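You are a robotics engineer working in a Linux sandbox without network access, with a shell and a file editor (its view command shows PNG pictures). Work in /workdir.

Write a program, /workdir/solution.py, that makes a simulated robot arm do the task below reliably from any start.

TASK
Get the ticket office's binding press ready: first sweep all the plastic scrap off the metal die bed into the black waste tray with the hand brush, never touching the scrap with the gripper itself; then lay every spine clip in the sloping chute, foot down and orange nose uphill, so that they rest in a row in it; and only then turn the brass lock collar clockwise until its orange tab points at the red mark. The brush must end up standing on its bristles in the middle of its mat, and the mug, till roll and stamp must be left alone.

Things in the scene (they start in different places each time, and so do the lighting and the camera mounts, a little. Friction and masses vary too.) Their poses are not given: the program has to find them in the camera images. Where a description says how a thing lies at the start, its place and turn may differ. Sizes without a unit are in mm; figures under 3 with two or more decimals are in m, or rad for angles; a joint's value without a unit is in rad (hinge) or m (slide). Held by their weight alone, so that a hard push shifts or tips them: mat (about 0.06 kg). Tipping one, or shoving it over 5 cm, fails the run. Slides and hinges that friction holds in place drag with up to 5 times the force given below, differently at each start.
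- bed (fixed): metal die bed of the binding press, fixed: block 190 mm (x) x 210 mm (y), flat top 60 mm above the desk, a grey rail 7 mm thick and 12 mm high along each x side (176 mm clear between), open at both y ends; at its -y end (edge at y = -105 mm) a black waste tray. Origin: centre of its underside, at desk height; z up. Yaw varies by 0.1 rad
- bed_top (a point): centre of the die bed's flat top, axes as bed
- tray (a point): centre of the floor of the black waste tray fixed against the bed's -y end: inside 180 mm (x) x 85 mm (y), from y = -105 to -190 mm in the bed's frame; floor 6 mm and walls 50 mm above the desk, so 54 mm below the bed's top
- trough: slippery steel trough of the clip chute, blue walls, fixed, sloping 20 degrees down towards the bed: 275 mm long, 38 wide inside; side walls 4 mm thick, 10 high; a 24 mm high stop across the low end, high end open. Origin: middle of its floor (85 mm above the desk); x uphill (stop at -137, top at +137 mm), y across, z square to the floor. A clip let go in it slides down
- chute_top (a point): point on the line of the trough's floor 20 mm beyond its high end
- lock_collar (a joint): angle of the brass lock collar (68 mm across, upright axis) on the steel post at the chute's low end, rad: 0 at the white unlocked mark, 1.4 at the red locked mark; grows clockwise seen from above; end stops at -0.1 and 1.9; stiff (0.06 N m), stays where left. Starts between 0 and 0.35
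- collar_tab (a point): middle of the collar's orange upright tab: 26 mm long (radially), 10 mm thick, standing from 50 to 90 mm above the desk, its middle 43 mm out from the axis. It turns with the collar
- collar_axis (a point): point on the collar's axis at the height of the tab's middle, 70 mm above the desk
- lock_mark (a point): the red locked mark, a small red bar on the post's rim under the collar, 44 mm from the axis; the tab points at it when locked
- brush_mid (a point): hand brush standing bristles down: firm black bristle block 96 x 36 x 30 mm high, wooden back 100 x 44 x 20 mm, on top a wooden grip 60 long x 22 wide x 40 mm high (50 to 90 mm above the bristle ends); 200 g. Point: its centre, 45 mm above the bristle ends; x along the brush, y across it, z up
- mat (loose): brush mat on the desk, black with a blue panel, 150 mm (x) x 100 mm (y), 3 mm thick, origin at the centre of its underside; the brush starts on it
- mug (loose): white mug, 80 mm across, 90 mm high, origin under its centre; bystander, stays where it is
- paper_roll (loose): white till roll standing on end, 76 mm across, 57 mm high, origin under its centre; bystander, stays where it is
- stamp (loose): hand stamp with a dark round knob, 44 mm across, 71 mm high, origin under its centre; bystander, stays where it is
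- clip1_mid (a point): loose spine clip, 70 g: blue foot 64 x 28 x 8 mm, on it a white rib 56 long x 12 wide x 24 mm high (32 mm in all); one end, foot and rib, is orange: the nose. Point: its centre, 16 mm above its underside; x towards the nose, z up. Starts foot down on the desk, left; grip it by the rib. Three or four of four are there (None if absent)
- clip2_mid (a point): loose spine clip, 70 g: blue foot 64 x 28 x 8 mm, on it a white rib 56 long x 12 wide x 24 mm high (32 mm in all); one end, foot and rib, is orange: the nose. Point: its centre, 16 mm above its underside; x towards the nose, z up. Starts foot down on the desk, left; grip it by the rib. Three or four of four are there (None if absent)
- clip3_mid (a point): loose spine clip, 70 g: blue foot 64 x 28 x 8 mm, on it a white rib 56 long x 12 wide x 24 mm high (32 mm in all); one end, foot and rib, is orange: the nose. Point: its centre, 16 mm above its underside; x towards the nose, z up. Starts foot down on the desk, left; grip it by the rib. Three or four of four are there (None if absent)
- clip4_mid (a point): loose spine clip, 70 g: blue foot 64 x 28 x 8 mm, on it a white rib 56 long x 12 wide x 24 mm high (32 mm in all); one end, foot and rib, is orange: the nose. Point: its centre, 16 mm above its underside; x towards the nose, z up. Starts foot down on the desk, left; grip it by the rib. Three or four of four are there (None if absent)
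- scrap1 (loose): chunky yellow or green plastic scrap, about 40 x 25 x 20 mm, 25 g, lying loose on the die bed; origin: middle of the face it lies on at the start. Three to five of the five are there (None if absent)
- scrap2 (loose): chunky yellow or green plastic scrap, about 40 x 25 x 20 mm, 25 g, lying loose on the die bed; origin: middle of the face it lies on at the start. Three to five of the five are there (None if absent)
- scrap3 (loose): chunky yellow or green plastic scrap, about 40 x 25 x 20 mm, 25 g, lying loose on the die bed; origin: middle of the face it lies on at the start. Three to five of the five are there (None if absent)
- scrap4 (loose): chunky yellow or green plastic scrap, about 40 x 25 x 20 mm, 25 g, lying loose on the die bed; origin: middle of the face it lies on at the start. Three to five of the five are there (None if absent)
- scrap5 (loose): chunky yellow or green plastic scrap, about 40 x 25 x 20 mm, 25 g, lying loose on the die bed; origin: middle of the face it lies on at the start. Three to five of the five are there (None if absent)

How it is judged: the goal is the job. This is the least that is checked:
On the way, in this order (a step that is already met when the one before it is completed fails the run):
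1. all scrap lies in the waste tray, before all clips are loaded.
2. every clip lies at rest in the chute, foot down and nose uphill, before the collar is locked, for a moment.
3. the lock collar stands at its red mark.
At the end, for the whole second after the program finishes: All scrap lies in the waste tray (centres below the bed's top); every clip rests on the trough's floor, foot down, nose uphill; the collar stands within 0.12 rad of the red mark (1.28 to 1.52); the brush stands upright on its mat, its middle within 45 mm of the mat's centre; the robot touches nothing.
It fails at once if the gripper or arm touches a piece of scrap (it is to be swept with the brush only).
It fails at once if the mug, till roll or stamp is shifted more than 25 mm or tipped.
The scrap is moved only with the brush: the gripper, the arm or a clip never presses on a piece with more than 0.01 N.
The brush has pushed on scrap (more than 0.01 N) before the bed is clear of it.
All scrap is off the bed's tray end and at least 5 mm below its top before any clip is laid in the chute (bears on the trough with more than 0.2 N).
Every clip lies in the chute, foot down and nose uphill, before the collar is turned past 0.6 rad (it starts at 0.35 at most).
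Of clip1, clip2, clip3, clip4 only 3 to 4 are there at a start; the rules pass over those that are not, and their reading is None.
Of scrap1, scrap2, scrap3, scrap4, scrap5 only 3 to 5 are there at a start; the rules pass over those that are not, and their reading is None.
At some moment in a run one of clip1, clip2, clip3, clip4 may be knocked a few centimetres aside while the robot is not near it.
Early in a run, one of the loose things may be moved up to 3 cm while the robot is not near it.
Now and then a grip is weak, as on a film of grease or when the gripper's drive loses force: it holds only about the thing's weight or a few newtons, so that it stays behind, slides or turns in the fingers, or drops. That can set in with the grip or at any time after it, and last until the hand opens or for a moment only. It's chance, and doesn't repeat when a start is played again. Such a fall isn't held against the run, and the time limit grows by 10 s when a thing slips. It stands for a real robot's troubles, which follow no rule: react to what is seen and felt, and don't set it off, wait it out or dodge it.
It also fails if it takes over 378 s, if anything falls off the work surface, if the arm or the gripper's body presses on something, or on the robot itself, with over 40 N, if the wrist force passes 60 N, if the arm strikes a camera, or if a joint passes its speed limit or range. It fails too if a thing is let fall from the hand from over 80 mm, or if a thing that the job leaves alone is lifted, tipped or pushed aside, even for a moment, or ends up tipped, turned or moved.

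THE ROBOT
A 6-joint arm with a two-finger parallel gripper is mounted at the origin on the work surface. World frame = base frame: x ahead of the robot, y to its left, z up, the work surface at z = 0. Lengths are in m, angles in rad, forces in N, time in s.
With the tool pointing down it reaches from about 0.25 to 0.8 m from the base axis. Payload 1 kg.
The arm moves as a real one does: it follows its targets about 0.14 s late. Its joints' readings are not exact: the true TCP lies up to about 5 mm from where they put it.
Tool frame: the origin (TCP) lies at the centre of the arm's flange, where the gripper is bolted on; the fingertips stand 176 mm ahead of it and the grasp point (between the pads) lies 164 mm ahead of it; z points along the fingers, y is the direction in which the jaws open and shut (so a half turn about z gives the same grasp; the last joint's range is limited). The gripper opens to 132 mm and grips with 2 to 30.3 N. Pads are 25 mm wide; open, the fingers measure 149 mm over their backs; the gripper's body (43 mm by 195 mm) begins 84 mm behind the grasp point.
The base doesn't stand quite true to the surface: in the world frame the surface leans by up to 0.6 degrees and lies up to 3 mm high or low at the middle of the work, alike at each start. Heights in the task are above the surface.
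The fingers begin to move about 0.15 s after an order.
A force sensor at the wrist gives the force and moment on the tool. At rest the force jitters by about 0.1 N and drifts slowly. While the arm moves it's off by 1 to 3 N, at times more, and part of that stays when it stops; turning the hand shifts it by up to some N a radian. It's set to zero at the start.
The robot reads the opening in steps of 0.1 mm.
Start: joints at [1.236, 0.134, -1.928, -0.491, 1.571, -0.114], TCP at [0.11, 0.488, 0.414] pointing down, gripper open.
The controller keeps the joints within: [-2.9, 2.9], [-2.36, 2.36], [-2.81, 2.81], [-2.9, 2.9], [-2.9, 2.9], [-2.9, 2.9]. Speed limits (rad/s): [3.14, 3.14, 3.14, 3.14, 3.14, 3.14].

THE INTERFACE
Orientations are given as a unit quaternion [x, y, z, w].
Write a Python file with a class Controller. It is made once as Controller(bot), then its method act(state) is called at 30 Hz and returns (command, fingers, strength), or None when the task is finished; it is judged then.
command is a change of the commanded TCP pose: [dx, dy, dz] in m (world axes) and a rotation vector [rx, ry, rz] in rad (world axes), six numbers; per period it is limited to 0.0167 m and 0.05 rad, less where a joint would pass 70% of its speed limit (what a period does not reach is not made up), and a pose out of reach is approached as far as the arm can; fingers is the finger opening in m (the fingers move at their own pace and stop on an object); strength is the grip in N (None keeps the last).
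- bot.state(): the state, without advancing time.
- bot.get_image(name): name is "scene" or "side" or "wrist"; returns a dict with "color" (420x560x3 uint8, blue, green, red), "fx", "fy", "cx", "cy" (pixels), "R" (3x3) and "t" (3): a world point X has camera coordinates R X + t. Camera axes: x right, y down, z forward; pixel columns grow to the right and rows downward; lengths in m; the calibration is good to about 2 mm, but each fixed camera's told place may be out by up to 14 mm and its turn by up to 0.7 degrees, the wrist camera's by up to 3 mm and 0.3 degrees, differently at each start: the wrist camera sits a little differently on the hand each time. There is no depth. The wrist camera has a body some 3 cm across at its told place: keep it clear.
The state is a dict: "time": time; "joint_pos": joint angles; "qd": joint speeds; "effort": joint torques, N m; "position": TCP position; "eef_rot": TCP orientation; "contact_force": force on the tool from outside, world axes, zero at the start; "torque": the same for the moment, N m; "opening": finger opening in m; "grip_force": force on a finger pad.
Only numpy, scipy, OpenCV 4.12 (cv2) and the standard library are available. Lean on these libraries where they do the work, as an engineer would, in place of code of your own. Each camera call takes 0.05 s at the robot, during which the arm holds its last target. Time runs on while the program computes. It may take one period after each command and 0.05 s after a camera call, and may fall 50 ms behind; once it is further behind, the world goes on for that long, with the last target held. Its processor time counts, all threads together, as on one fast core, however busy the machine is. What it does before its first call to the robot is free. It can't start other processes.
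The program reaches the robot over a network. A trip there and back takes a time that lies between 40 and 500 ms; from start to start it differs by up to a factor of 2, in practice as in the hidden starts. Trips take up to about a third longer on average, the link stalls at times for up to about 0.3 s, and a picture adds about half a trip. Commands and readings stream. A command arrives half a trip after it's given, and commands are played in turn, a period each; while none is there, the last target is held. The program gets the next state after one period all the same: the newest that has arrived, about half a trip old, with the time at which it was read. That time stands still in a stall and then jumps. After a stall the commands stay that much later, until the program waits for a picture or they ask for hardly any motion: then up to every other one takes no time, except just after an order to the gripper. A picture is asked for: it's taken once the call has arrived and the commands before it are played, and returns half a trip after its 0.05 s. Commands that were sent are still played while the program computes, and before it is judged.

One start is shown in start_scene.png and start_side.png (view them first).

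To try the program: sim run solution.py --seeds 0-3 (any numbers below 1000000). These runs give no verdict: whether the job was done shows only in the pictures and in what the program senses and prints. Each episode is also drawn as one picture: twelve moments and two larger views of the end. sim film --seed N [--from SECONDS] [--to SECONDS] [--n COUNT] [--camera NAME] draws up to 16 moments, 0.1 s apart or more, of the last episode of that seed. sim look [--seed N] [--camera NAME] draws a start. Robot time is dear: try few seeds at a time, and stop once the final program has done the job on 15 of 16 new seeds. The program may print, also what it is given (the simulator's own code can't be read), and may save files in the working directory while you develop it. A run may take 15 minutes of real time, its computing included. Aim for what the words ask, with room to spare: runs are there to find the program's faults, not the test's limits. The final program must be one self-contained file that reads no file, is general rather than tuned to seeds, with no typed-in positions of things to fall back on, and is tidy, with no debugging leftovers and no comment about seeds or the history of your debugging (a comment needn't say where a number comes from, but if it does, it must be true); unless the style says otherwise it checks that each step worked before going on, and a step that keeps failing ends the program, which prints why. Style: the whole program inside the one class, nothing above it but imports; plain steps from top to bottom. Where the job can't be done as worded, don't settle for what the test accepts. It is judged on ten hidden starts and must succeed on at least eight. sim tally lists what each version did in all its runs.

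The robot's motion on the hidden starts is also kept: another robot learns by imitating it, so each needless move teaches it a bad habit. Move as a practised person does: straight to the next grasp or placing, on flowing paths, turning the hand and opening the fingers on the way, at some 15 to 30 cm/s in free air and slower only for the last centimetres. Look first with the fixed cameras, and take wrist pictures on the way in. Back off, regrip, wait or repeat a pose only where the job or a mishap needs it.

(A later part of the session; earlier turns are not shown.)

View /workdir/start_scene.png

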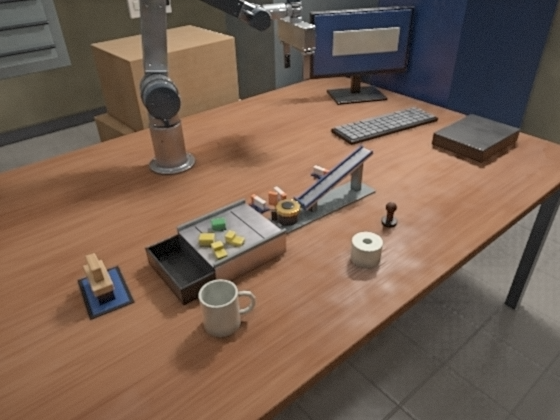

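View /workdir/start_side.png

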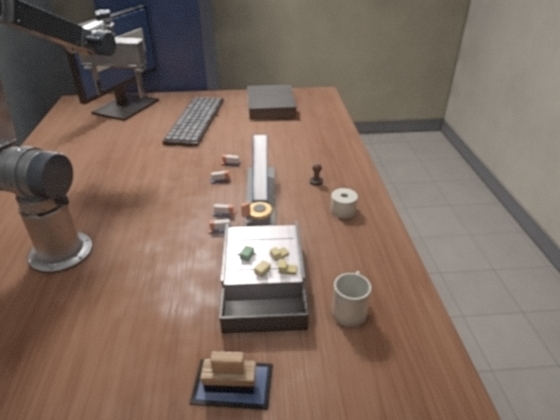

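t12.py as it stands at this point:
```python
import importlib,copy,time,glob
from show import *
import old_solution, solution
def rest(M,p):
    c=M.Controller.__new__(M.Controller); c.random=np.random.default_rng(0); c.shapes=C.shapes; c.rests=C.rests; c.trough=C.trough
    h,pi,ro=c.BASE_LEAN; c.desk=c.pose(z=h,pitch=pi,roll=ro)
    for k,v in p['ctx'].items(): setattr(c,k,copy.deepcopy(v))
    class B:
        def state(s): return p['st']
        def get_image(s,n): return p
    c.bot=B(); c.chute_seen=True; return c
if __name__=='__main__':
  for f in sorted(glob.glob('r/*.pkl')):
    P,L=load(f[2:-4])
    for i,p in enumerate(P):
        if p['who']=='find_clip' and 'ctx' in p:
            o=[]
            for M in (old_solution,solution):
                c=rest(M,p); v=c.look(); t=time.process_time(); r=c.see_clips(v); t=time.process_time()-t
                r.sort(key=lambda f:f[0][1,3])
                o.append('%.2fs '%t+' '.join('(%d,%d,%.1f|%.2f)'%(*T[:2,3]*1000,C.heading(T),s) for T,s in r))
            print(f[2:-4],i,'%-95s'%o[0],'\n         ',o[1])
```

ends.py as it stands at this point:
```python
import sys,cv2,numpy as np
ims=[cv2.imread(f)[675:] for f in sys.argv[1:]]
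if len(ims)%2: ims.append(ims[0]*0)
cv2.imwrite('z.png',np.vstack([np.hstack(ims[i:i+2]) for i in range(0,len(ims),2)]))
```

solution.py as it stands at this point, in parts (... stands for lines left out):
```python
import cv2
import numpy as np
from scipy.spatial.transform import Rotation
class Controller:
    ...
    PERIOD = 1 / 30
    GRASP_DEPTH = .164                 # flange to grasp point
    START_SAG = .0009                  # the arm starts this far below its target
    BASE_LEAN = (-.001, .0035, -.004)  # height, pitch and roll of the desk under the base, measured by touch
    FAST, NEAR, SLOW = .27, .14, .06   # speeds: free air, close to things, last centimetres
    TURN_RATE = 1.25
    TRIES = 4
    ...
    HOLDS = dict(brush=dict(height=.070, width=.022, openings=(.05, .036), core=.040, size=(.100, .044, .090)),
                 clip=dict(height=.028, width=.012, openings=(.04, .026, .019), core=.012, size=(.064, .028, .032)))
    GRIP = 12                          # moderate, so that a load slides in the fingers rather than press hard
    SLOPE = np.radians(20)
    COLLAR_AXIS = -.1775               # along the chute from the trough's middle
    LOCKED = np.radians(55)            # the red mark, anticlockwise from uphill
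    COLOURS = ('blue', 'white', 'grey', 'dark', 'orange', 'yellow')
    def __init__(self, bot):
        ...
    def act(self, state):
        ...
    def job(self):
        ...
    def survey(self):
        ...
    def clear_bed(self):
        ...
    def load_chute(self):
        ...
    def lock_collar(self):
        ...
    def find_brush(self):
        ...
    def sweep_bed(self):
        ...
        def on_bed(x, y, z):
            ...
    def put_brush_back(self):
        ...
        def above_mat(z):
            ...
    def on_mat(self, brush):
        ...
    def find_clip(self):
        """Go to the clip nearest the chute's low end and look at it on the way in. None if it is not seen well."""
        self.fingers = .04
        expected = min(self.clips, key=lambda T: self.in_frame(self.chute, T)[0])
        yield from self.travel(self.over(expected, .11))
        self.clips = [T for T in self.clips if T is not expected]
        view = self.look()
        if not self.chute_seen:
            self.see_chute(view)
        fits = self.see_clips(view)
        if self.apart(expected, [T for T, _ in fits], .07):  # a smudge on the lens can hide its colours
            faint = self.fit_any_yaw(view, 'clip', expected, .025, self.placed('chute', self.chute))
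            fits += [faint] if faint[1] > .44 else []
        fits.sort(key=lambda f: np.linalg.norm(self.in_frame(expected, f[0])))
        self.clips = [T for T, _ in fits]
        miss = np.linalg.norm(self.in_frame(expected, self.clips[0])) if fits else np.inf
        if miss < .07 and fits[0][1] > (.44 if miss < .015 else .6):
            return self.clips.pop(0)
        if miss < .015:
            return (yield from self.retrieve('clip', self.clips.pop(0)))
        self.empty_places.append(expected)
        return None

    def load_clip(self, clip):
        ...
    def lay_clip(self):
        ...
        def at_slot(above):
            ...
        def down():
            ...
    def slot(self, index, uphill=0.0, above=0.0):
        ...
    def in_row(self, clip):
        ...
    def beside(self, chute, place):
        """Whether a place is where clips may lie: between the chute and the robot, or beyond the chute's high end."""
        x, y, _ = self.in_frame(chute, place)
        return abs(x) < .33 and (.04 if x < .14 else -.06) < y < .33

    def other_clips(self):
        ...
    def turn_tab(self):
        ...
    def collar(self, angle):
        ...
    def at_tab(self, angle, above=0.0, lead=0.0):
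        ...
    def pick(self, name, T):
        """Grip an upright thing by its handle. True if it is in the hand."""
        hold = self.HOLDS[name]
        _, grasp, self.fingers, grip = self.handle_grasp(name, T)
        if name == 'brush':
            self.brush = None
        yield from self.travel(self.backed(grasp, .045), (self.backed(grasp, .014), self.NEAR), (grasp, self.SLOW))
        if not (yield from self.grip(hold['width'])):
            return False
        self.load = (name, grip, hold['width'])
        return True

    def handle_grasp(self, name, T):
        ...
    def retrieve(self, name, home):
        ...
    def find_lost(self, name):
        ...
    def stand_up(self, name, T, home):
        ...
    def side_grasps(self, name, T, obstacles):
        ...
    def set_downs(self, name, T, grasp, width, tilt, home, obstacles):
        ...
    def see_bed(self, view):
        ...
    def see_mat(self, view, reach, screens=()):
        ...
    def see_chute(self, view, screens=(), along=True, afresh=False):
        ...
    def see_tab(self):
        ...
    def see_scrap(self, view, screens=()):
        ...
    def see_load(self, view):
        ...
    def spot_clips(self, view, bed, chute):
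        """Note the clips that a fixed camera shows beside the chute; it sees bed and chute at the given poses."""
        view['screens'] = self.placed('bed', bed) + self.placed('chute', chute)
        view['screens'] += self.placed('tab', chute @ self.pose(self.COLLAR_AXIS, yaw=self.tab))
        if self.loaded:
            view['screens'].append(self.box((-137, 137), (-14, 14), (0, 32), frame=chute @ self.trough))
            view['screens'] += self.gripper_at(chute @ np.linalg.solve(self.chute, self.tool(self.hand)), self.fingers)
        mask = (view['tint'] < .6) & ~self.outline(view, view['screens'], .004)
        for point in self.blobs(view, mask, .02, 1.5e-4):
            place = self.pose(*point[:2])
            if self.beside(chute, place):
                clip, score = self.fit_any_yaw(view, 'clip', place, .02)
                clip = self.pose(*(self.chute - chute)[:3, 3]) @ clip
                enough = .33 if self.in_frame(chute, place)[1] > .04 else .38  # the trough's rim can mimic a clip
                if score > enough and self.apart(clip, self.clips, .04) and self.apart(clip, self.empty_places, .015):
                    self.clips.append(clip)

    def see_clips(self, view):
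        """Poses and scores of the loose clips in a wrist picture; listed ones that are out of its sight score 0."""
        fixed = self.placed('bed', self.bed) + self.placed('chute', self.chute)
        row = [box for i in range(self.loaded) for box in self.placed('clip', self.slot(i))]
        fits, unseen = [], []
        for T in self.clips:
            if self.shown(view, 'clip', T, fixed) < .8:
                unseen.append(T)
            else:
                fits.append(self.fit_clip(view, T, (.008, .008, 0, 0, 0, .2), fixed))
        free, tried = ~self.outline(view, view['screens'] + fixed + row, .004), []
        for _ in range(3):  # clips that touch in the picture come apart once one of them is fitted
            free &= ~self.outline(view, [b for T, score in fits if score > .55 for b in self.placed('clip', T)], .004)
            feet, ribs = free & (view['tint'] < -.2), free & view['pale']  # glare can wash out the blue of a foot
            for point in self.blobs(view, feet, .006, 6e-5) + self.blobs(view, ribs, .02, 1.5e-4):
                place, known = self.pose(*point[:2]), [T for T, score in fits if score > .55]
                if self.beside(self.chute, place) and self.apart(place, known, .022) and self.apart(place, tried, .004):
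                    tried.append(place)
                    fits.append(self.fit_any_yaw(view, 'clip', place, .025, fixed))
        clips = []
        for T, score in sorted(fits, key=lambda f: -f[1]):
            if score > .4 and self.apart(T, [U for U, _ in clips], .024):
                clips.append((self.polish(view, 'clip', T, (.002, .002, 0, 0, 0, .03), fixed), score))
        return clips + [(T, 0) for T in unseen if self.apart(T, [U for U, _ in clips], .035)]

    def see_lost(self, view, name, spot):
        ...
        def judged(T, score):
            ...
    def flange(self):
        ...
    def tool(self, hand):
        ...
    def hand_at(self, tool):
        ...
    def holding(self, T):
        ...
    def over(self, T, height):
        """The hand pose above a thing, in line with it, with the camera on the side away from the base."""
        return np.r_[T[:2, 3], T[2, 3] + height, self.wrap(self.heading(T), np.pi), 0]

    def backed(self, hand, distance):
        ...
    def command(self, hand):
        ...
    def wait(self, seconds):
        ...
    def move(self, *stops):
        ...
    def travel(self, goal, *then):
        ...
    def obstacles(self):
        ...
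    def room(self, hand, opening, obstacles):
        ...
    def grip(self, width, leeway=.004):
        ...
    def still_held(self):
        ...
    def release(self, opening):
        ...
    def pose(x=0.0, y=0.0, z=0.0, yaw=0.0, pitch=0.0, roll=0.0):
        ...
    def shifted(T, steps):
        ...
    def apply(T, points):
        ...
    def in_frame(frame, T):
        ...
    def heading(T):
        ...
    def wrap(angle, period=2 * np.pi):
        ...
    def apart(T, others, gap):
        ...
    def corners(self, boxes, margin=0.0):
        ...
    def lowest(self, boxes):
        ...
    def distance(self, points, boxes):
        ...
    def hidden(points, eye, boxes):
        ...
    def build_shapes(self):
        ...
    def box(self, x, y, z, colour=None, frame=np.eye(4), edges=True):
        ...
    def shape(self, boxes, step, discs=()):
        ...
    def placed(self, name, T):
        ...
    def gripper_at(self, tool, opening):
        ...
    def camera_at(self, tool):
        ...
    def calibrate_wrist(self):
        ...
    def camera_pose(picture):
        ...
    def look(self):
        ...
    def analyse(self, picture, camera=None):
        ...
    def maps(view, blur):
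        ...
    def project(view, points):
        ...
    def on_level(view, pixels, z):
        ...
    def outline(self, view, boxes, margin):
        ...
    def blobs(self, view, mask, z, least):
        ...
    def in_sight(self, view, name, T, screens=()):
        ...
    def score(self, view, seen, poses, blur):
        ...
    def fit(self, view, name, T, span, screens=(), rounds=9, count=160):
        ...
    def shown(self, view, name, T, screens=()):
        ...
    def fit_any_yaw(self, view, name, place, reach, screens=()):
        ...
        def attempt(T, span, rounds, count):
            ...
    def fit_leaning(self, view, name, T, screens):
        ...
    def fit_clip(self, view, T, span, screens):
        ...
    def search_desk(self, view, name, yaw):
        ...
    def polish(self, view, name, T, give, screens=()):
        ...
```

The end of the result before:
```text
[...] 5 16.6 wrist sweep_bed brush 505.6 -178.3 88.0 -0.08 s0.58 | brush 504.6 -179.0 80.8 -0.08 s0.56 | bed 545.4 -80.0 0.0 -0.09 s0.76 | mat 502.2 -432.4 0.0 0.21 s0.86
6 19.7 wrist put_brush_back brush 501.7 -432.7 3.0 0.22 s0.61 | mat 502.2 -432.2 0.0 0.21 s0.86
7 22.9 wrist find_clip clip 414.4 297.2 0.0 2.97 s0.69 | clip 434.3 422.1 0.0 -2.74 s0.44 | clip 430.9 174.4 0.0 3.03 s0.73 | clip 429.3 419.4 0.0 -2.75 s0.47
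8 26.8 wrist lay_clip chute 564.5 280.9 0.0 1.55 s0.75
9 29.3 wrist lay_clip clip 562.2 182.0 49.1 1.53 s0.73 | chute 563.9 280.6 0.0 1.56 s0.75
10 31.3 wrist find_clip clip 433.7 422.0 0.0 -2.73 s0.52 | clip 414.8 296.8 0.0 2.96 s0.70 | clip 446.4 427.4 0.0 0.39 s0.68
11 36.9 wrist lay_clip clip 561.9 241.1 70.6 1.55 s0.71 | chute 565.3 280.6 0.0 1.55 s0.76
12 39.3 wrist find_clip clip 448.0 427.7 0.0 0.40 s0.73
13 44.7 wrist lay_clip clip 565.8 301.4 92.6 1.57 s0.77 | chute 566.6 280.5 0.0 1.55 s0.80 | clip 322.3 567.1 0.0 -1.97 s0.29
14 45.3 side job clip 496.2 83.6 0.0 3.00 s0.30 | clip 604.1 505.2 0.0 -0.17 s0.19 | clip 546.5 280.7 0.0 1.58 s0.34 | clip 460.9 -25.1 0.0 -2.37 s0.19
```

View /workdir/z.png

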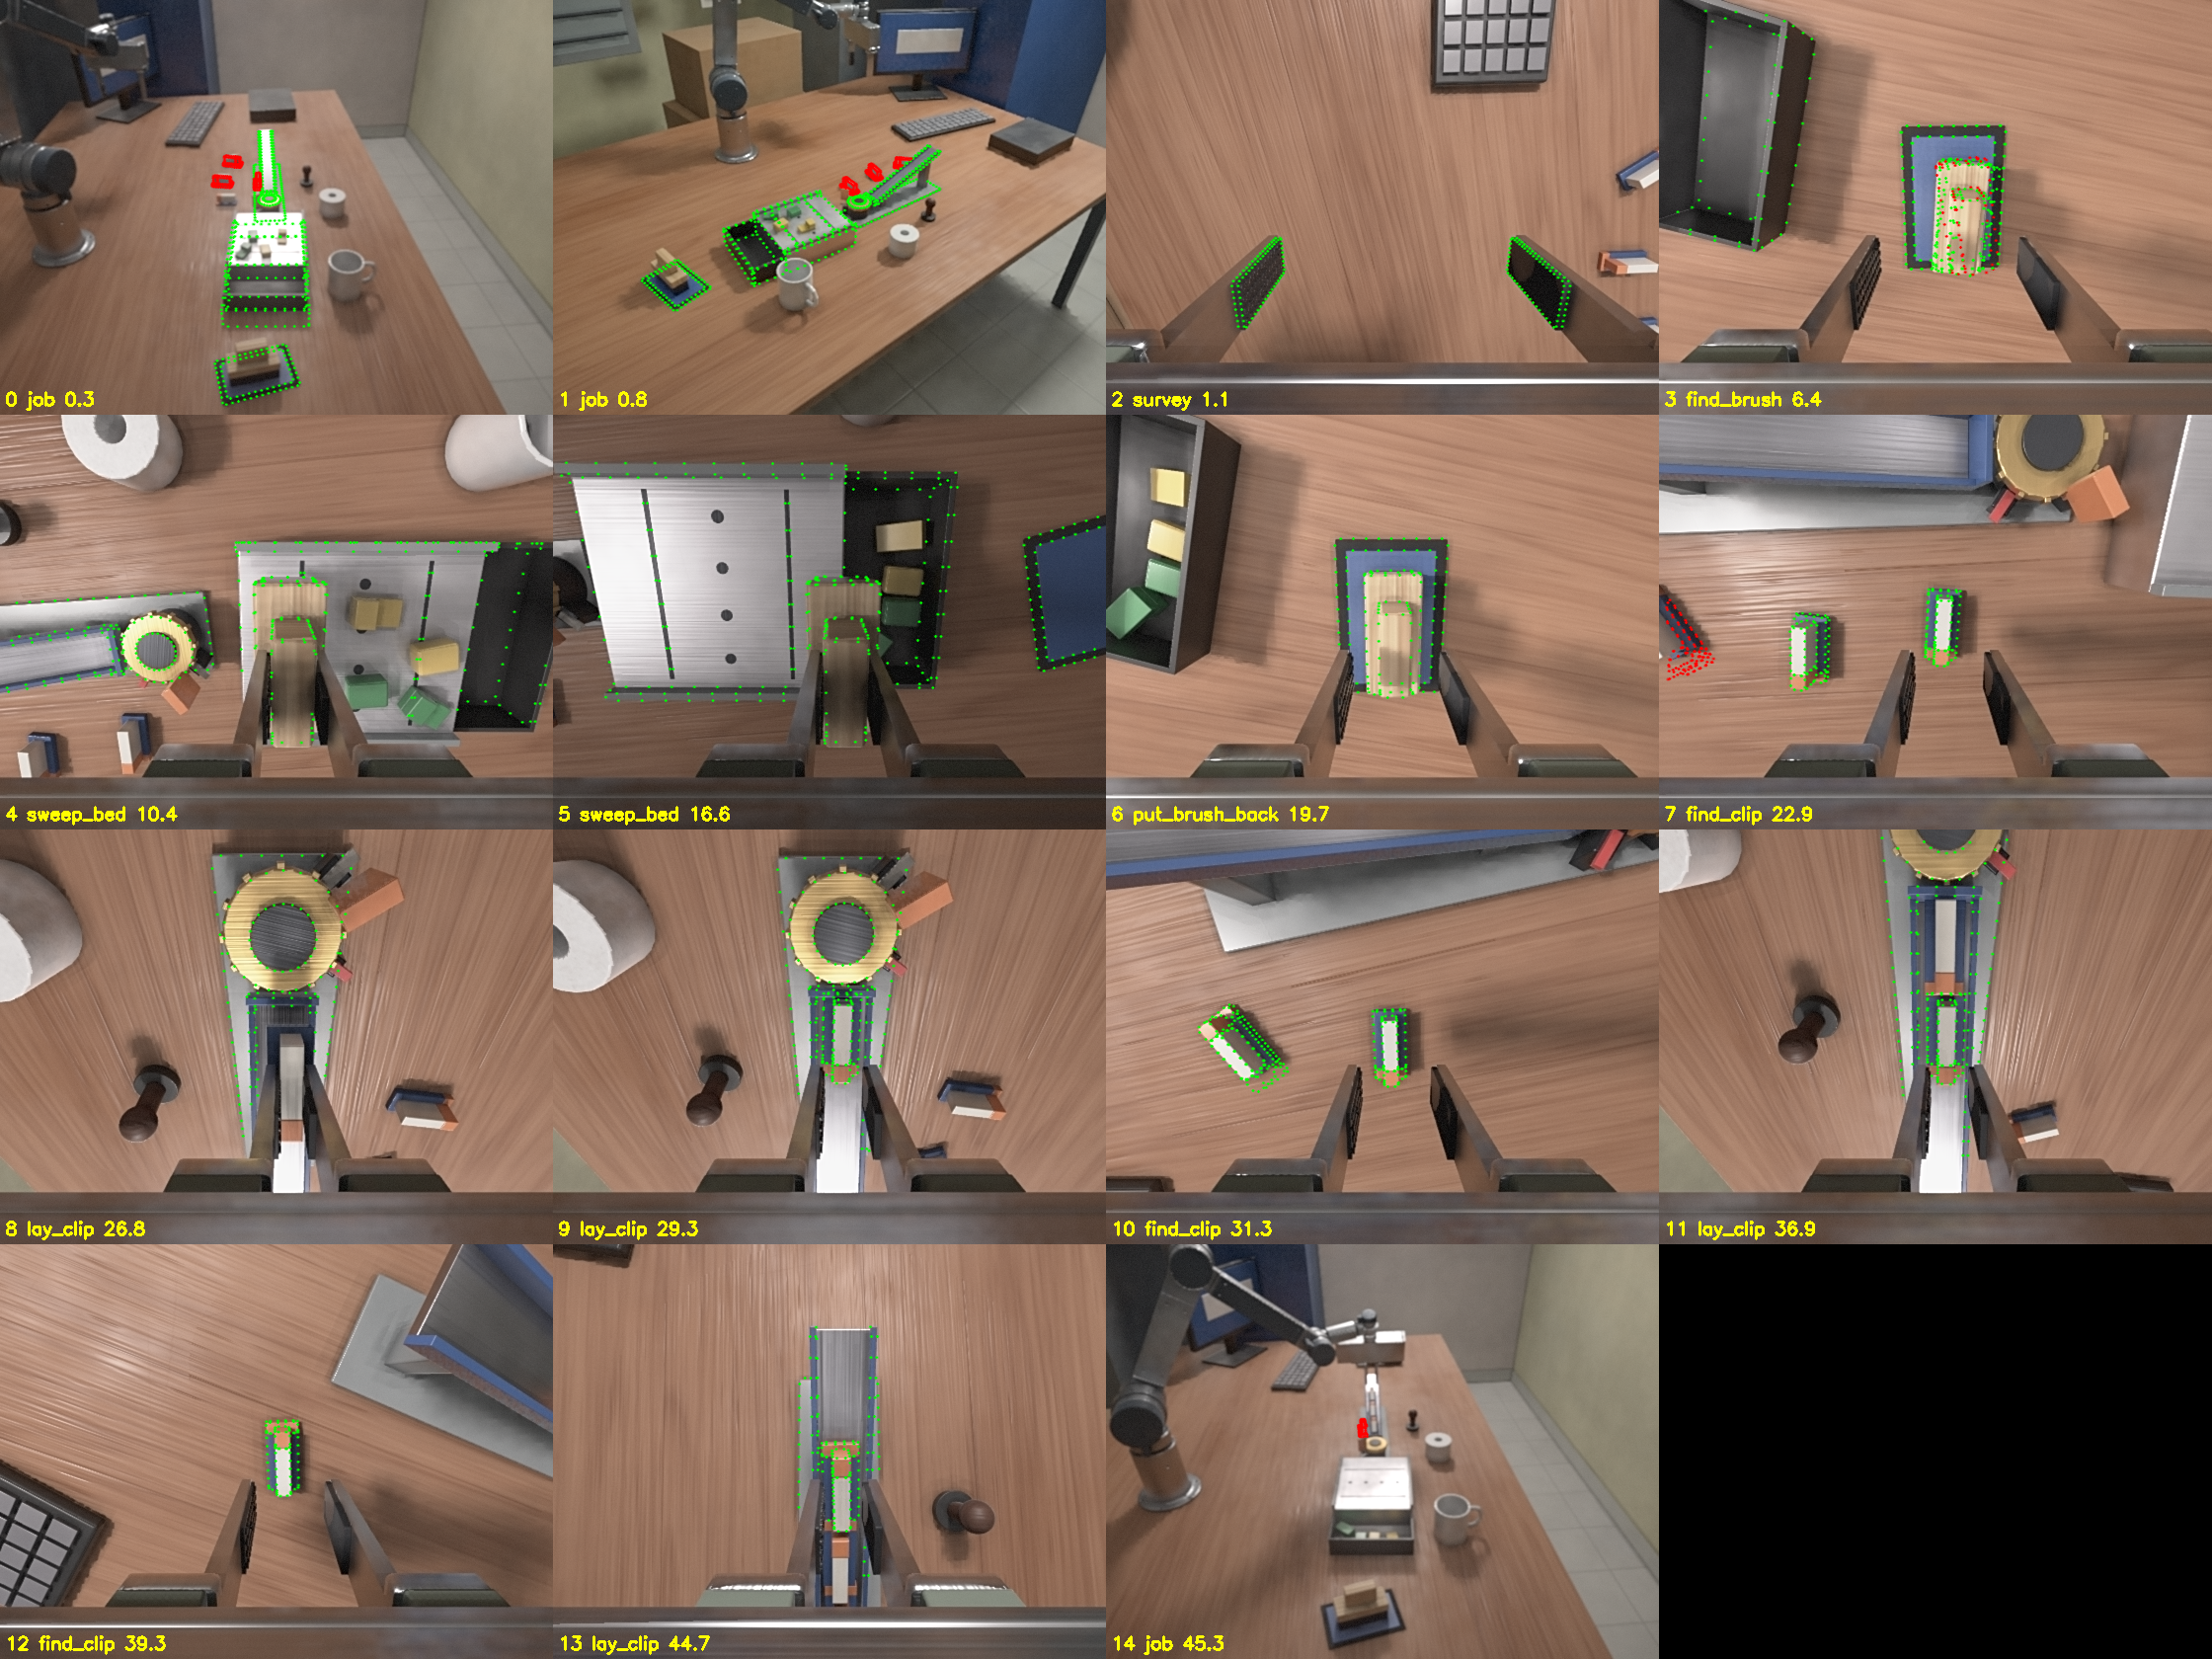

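```bash
cd /workdir && md5sum solution.py && cp solution.py old_solution.py && python3 - <<'E'
s=open('solution.py').read()
def rep(a,b):
    global s
    assert s.count(a)==1,a
    s=s.replace(a,b)
rep('''        """The hand pose above a thing, in line with it, with the camera on the side away from the base."""
        return np.r_[T[:2, 3], T[2, 3] + height, self.wrap(self.heading(T), np.pi), 0]
''','''        """The hand pose to look at a thing from: above it, in line with it, and higher where something is near."""
        hand, obstacles = np.r_[T[:2, 3], T[2, 3] + height, self.wrap(self.heading(T), np.pi), 0], self.obstacles()
        while hand[2] < .22 and self.room(hand, self.fingers, obstacles) < .012:
            hand[2] += .01
        return hand
''')
rep("(.04 if x < .14 else -.06) < y < .33","(.05 if x < .14 else -.06) < y < .33")
rep("""                if score > enough and self.apart(clip, self.clips, .04) and self.apart(clip, self.empty_places, .015):
""","""                new = self.apart(clip, self.clips, .04) and self.apart(clip, self.empty_places, .015)
                if score > enough and new and self.beside(self.chute, clip):
""")
rep("enough = .33 if self.in_frame(chute, place)[1] > .04 else .38  # the trough's rim can mimic a clip",
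    "enough = .33 if self.in_frame(self.chute, clip)[1] > .07 else .38  # the chute's rim can mimic a clip")
open('solution.py','w').write(s)
E
awk 'length>120' solution.py
cat > t22.py <<'E'
from t12 import *
for f in sorted(glob.glob('r/*.pkl')):
    P,L=load(f[2:-4]); g=lambda p,n:[x for x in p['fits'] if x[1]==n][0][2]
    for i,p in enumerate(P):
        if 'ctx' not in p: continue
        if p['name']!='wrist':
            o=[]
            for M in (old_solution,solution):
                c=rest(M,p); q=P[i] if i<2 else P[0]; c.fingers=.022; c.clips=[]; c.empty_places=[]
                if i<2: c.chute=g(q,'chute')
                c.spot_clips(c.analyse(p),g(q,'bed'),g(q,'chute')); o.append([(c.in_frame(c.chute,T)[:2]*1000).round().tolist() for T in c.clips])
            if o[0]!=o[1] or i>1 and o[1]: print('spot',f,i,o)
        elif p['who']=='find_clip':
            c=rest(solution,p); c.fingers=.04; c.scrap=np.zeros((0,3)); h=p['ctx']['hand']; z=c.over(c.pose(*h[:2],0,h[3]),.11)[2]
            if z>.111: print('raised',f,i,round(z,2),'room was %.1f mm'%(1000*c.room(h,.04,c.obstacles())))
P,L=load('1.1958'); c=rest(solution,P[14]); c.fingers=.04; c.scrap=np.zeros((0,3)); T=c.pose(.5358,.3059,0,1.53)
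h=c.over(T,.11); print('phantom look pose z',h[2].round(2),'room',round(c.room(h,.04,c.obstacles()),3),'at .11:',round(c.room(np.r_[h[:2],.11,h[3:]],.04,c.obstacles()),3))
E
OMP_NUM_THREADS=1 python3 t22.py
```

```text
be1d37ec125aa19d94461b0ecbc12b82  solution.py
spot r/1.1751.pkl 12 [[[-4.0, 205.0]], [[-4.0, 205.0]]]
spot r/1.1751.pkl 14 [[[-4.0, 205.0]], [[-4.0, 205.0]]]
spot r/1.1819.pkl 12 [[[214.0, 36.0]], [[214.0, 36.0]]]
spot r/1.1958.pkl 0 [[[9.0, 153.0], [149.0, 121.0], [-8.0, 31.0]], [[9.0, 153.0], [149.0, 121.0]]]
spot r/1.1958.pkl 14 [[[-19.0, 32.0]], []]
phantom look pose z 0.16 room 0.014 at .11: -0.004
```

```bash
cd /workdir && python3 - <<'E'
s=open('solution.py').read()
def rep(a,b):
    global s
    assert s.count(a)==1,a
    s=s.replace(a,b)
rep("fits += [faint] if faint[1] > .44 else []","fits += [faint] if faint[1] > .44 and self.beside(self.chute, faint[0]) else []")
rep("if score > .4 and self.apart(T, [U for U, _ in clips], .024):","if score > .4 and self.beside(self.chute, T) and self.apart(T, [U for U, _ in clips], .024):")
rep("""        _, grasp, self.fingers, grip = self.handle_grasp(name, T)
""","""        room, grasp, self.fingers, grip = self.handle_grasp(name, T)
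        if room < -.003:
            raise RuntimeError(f'the fingers cannot get at the {name}')
""")
open('solution.py','w').write(s)
E
awk 'length>120' solution.py; OMP_NUM_THREADS=1 python3 t12.py | paste - - | awk '{a=gsub(/\(/,"(")} a%2==1'; md5sum solution.py; sim run solution.py --seeds 611; sim run solution.py --seeds 700-703; python3 ends.py $(ls pics/film_*_70[0-3].png) $(ls -t pics/film_*_611.png | head -1)
```

View /workdir/z.png

```text
921db197eb3b30b3eefeb74bb2023ed3  solution.py
seed 611: ran (57.58 s, 2.38 s of it while the program computed)
  peaks (forces smoothed over 0.04 s; joint_speed as a share of its limit): {'wrist_N': 4.12, 'joint_speed': 0.51}
  printed:
    The clip is not where it should be: looking for it.
    Done: bed swept, 3 clips laid, collar 0.03 rad off its mark.
seed 611 drawn, picture: /workdir/pics/film_107_611.png
1 run
seed 700: ran (64.4 s, 2.53 s of it while the program computed)
  peaks (forces smoothed over 0.04 s; joint_speed as a share of its limit): {'wrist_N': 10.95, 'joint_speed': 0.5}
  printed:
    The clip is not where it should be: looking for it.
    Done: bed swept, 4 clips laid, collar 0.05 rad off its mark.
seed 701: ran (58.66 s, 1.56 s of it while the program computed)
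  peaks (forces smoothed over 0.04 s; joint_speed as a share of its limit): {'wrist_N': 6.34, 'joint_speed': 0.5}
  printed:
    Done: bed swept, 3 clips laid, collar 0.05 rad off its mark.
seed 702: ran (53.8 s, 1.84 s of it while the program computed)
  peaks (forces smoothed over 0.04 s; joint_speed as a share of its limit): {'wrist_N': 7.05, 'joint_speed': 0.48}
  printed:
    Done: bed swept, 3 clips laid, collar 0.04 rad off its mark.
seed 703: ran (55.14 s, 1.95 s of it while the program computed)
  peaks (forces smoothed over 0.04 s; joint_speed as a share of its limit): {'wrist_N': 4.25, 'joint_speed': 0.44}
  printed:
    Done: bed swept, 3 clips laid, collar 0.03 rad off its mark.
seed 700 drawn, picture: /workdir/pics/film_111_700.png
seed 701 drawn, picture: /workdir/pics/film_111_701.png
seed 702 drawn, picture: /workdir/pics/film_111_702.png
seed 703 drawn, picture: /workdir/pics/film_111_703.png
4 run
```

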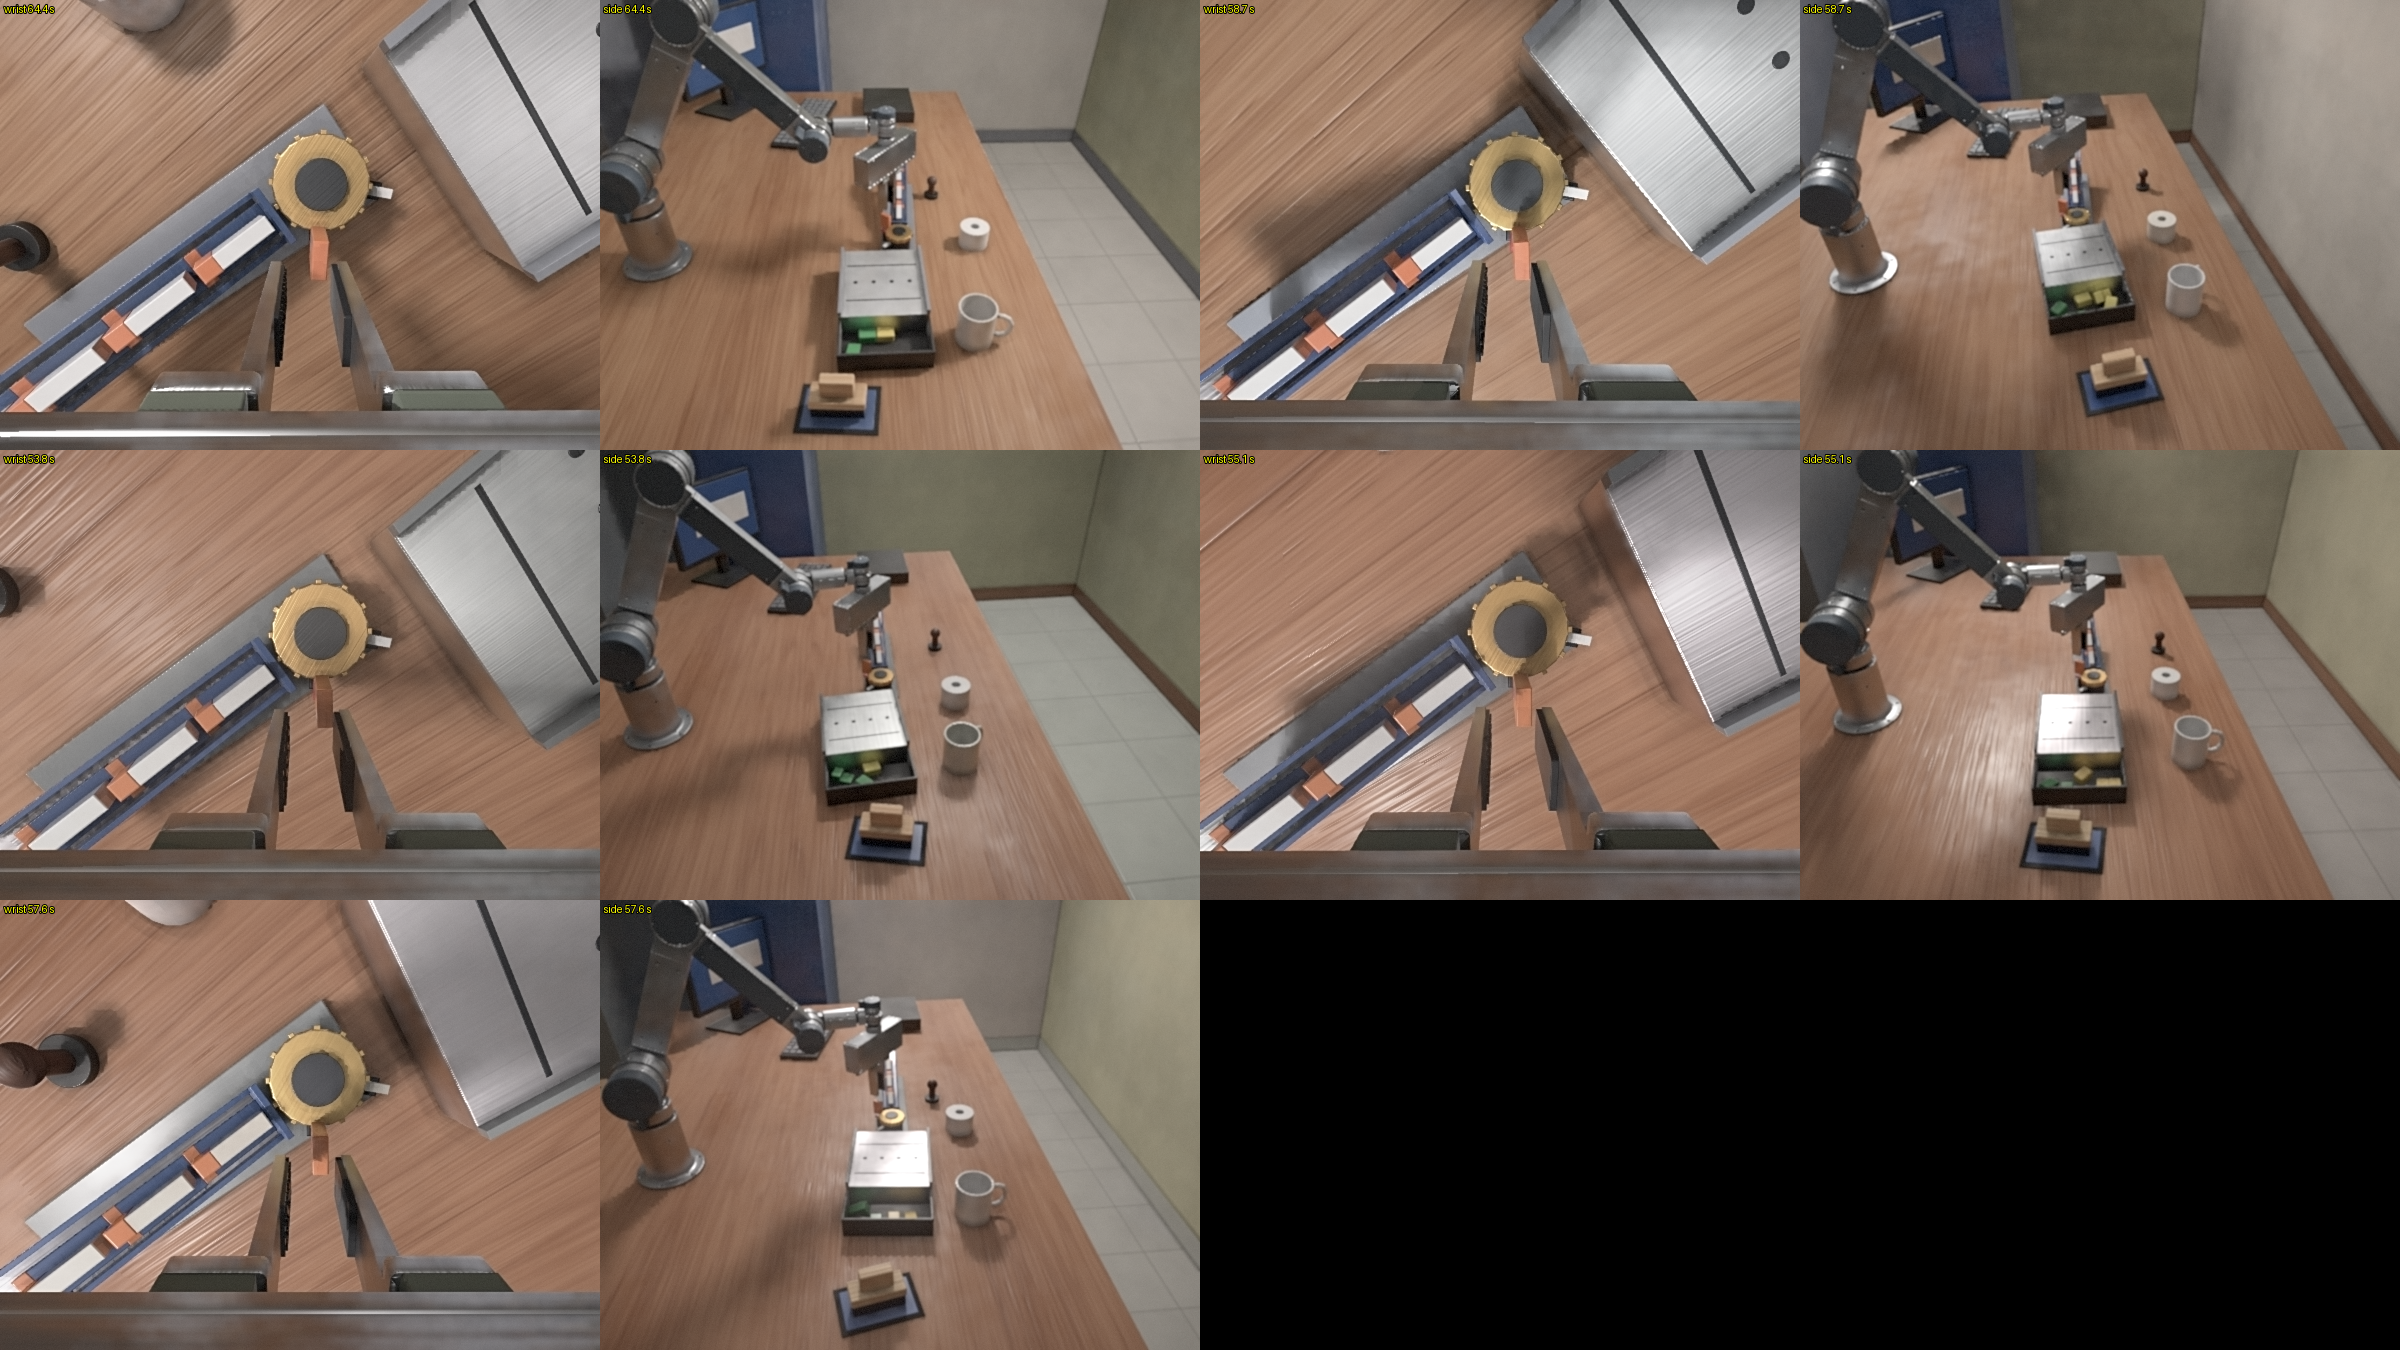

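```bash
cd /workdir && sim run solution.py --seeds 704-707; python3 ends.py $(ls pics/film_*_70[4-7].png)
```

View /workdir/z.png

```text
seed 704: ran (61.83 s, 2.29 s of it while the program computed)
  peaks (forces smoothed over 0.04 s; joint_speed as a share of its limit): {'wrist_N': 21.4, 'joint_speed': 0.49}
  printed:
    The clip is not where it should be: looking for it.
    Done: bed swept, 3 clips laid, collar 0.03 rad off its mark.
seed 705: ran (54.08 s, 1.63 s of it while the program computed)
  peaks (forces smoothed over 0.04 s; joint_speed as a share of its limit): {'wrist_N': 4.06, 'joint_speed': 0.51}
  printed:
    Done: bed swept, 3 clips laid, collar 0.03 rad off its mark.
seed 706: ran (55.82 s, 1.88 s of it while the program computed)
  peaks (forces smoothed over 0.04 s; joint_speed as a share of its limit): {'wrist_N': 8.14, 'joint_speed': 0.48}
  printed:
    Done: bed swept, 3 clips laid, collar 0.00 rad off its mark.
seed 707: ran (58.75 s, 2.06 s of it while the program computed)
  peaks (forces smoothed over 0.04 s; joint_speed as a share of its limit): {'wrist_N': 5.51, 'joint_speed': 0.5}
  printed:
    Done: bed swept, 3 clips laid, collar 0.00 rad off its mark.
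seed 704 drawn, picture: /workdir/pics/film_115_704.png
seed 705 drawn, picture: /workdir/pics/film_115_705.png
seed 706 drawn, picture: /workdir/pics/film_115_706.png
seed 707 drawn, picture: /workdir/pics/film_115_707.png
4 run
```

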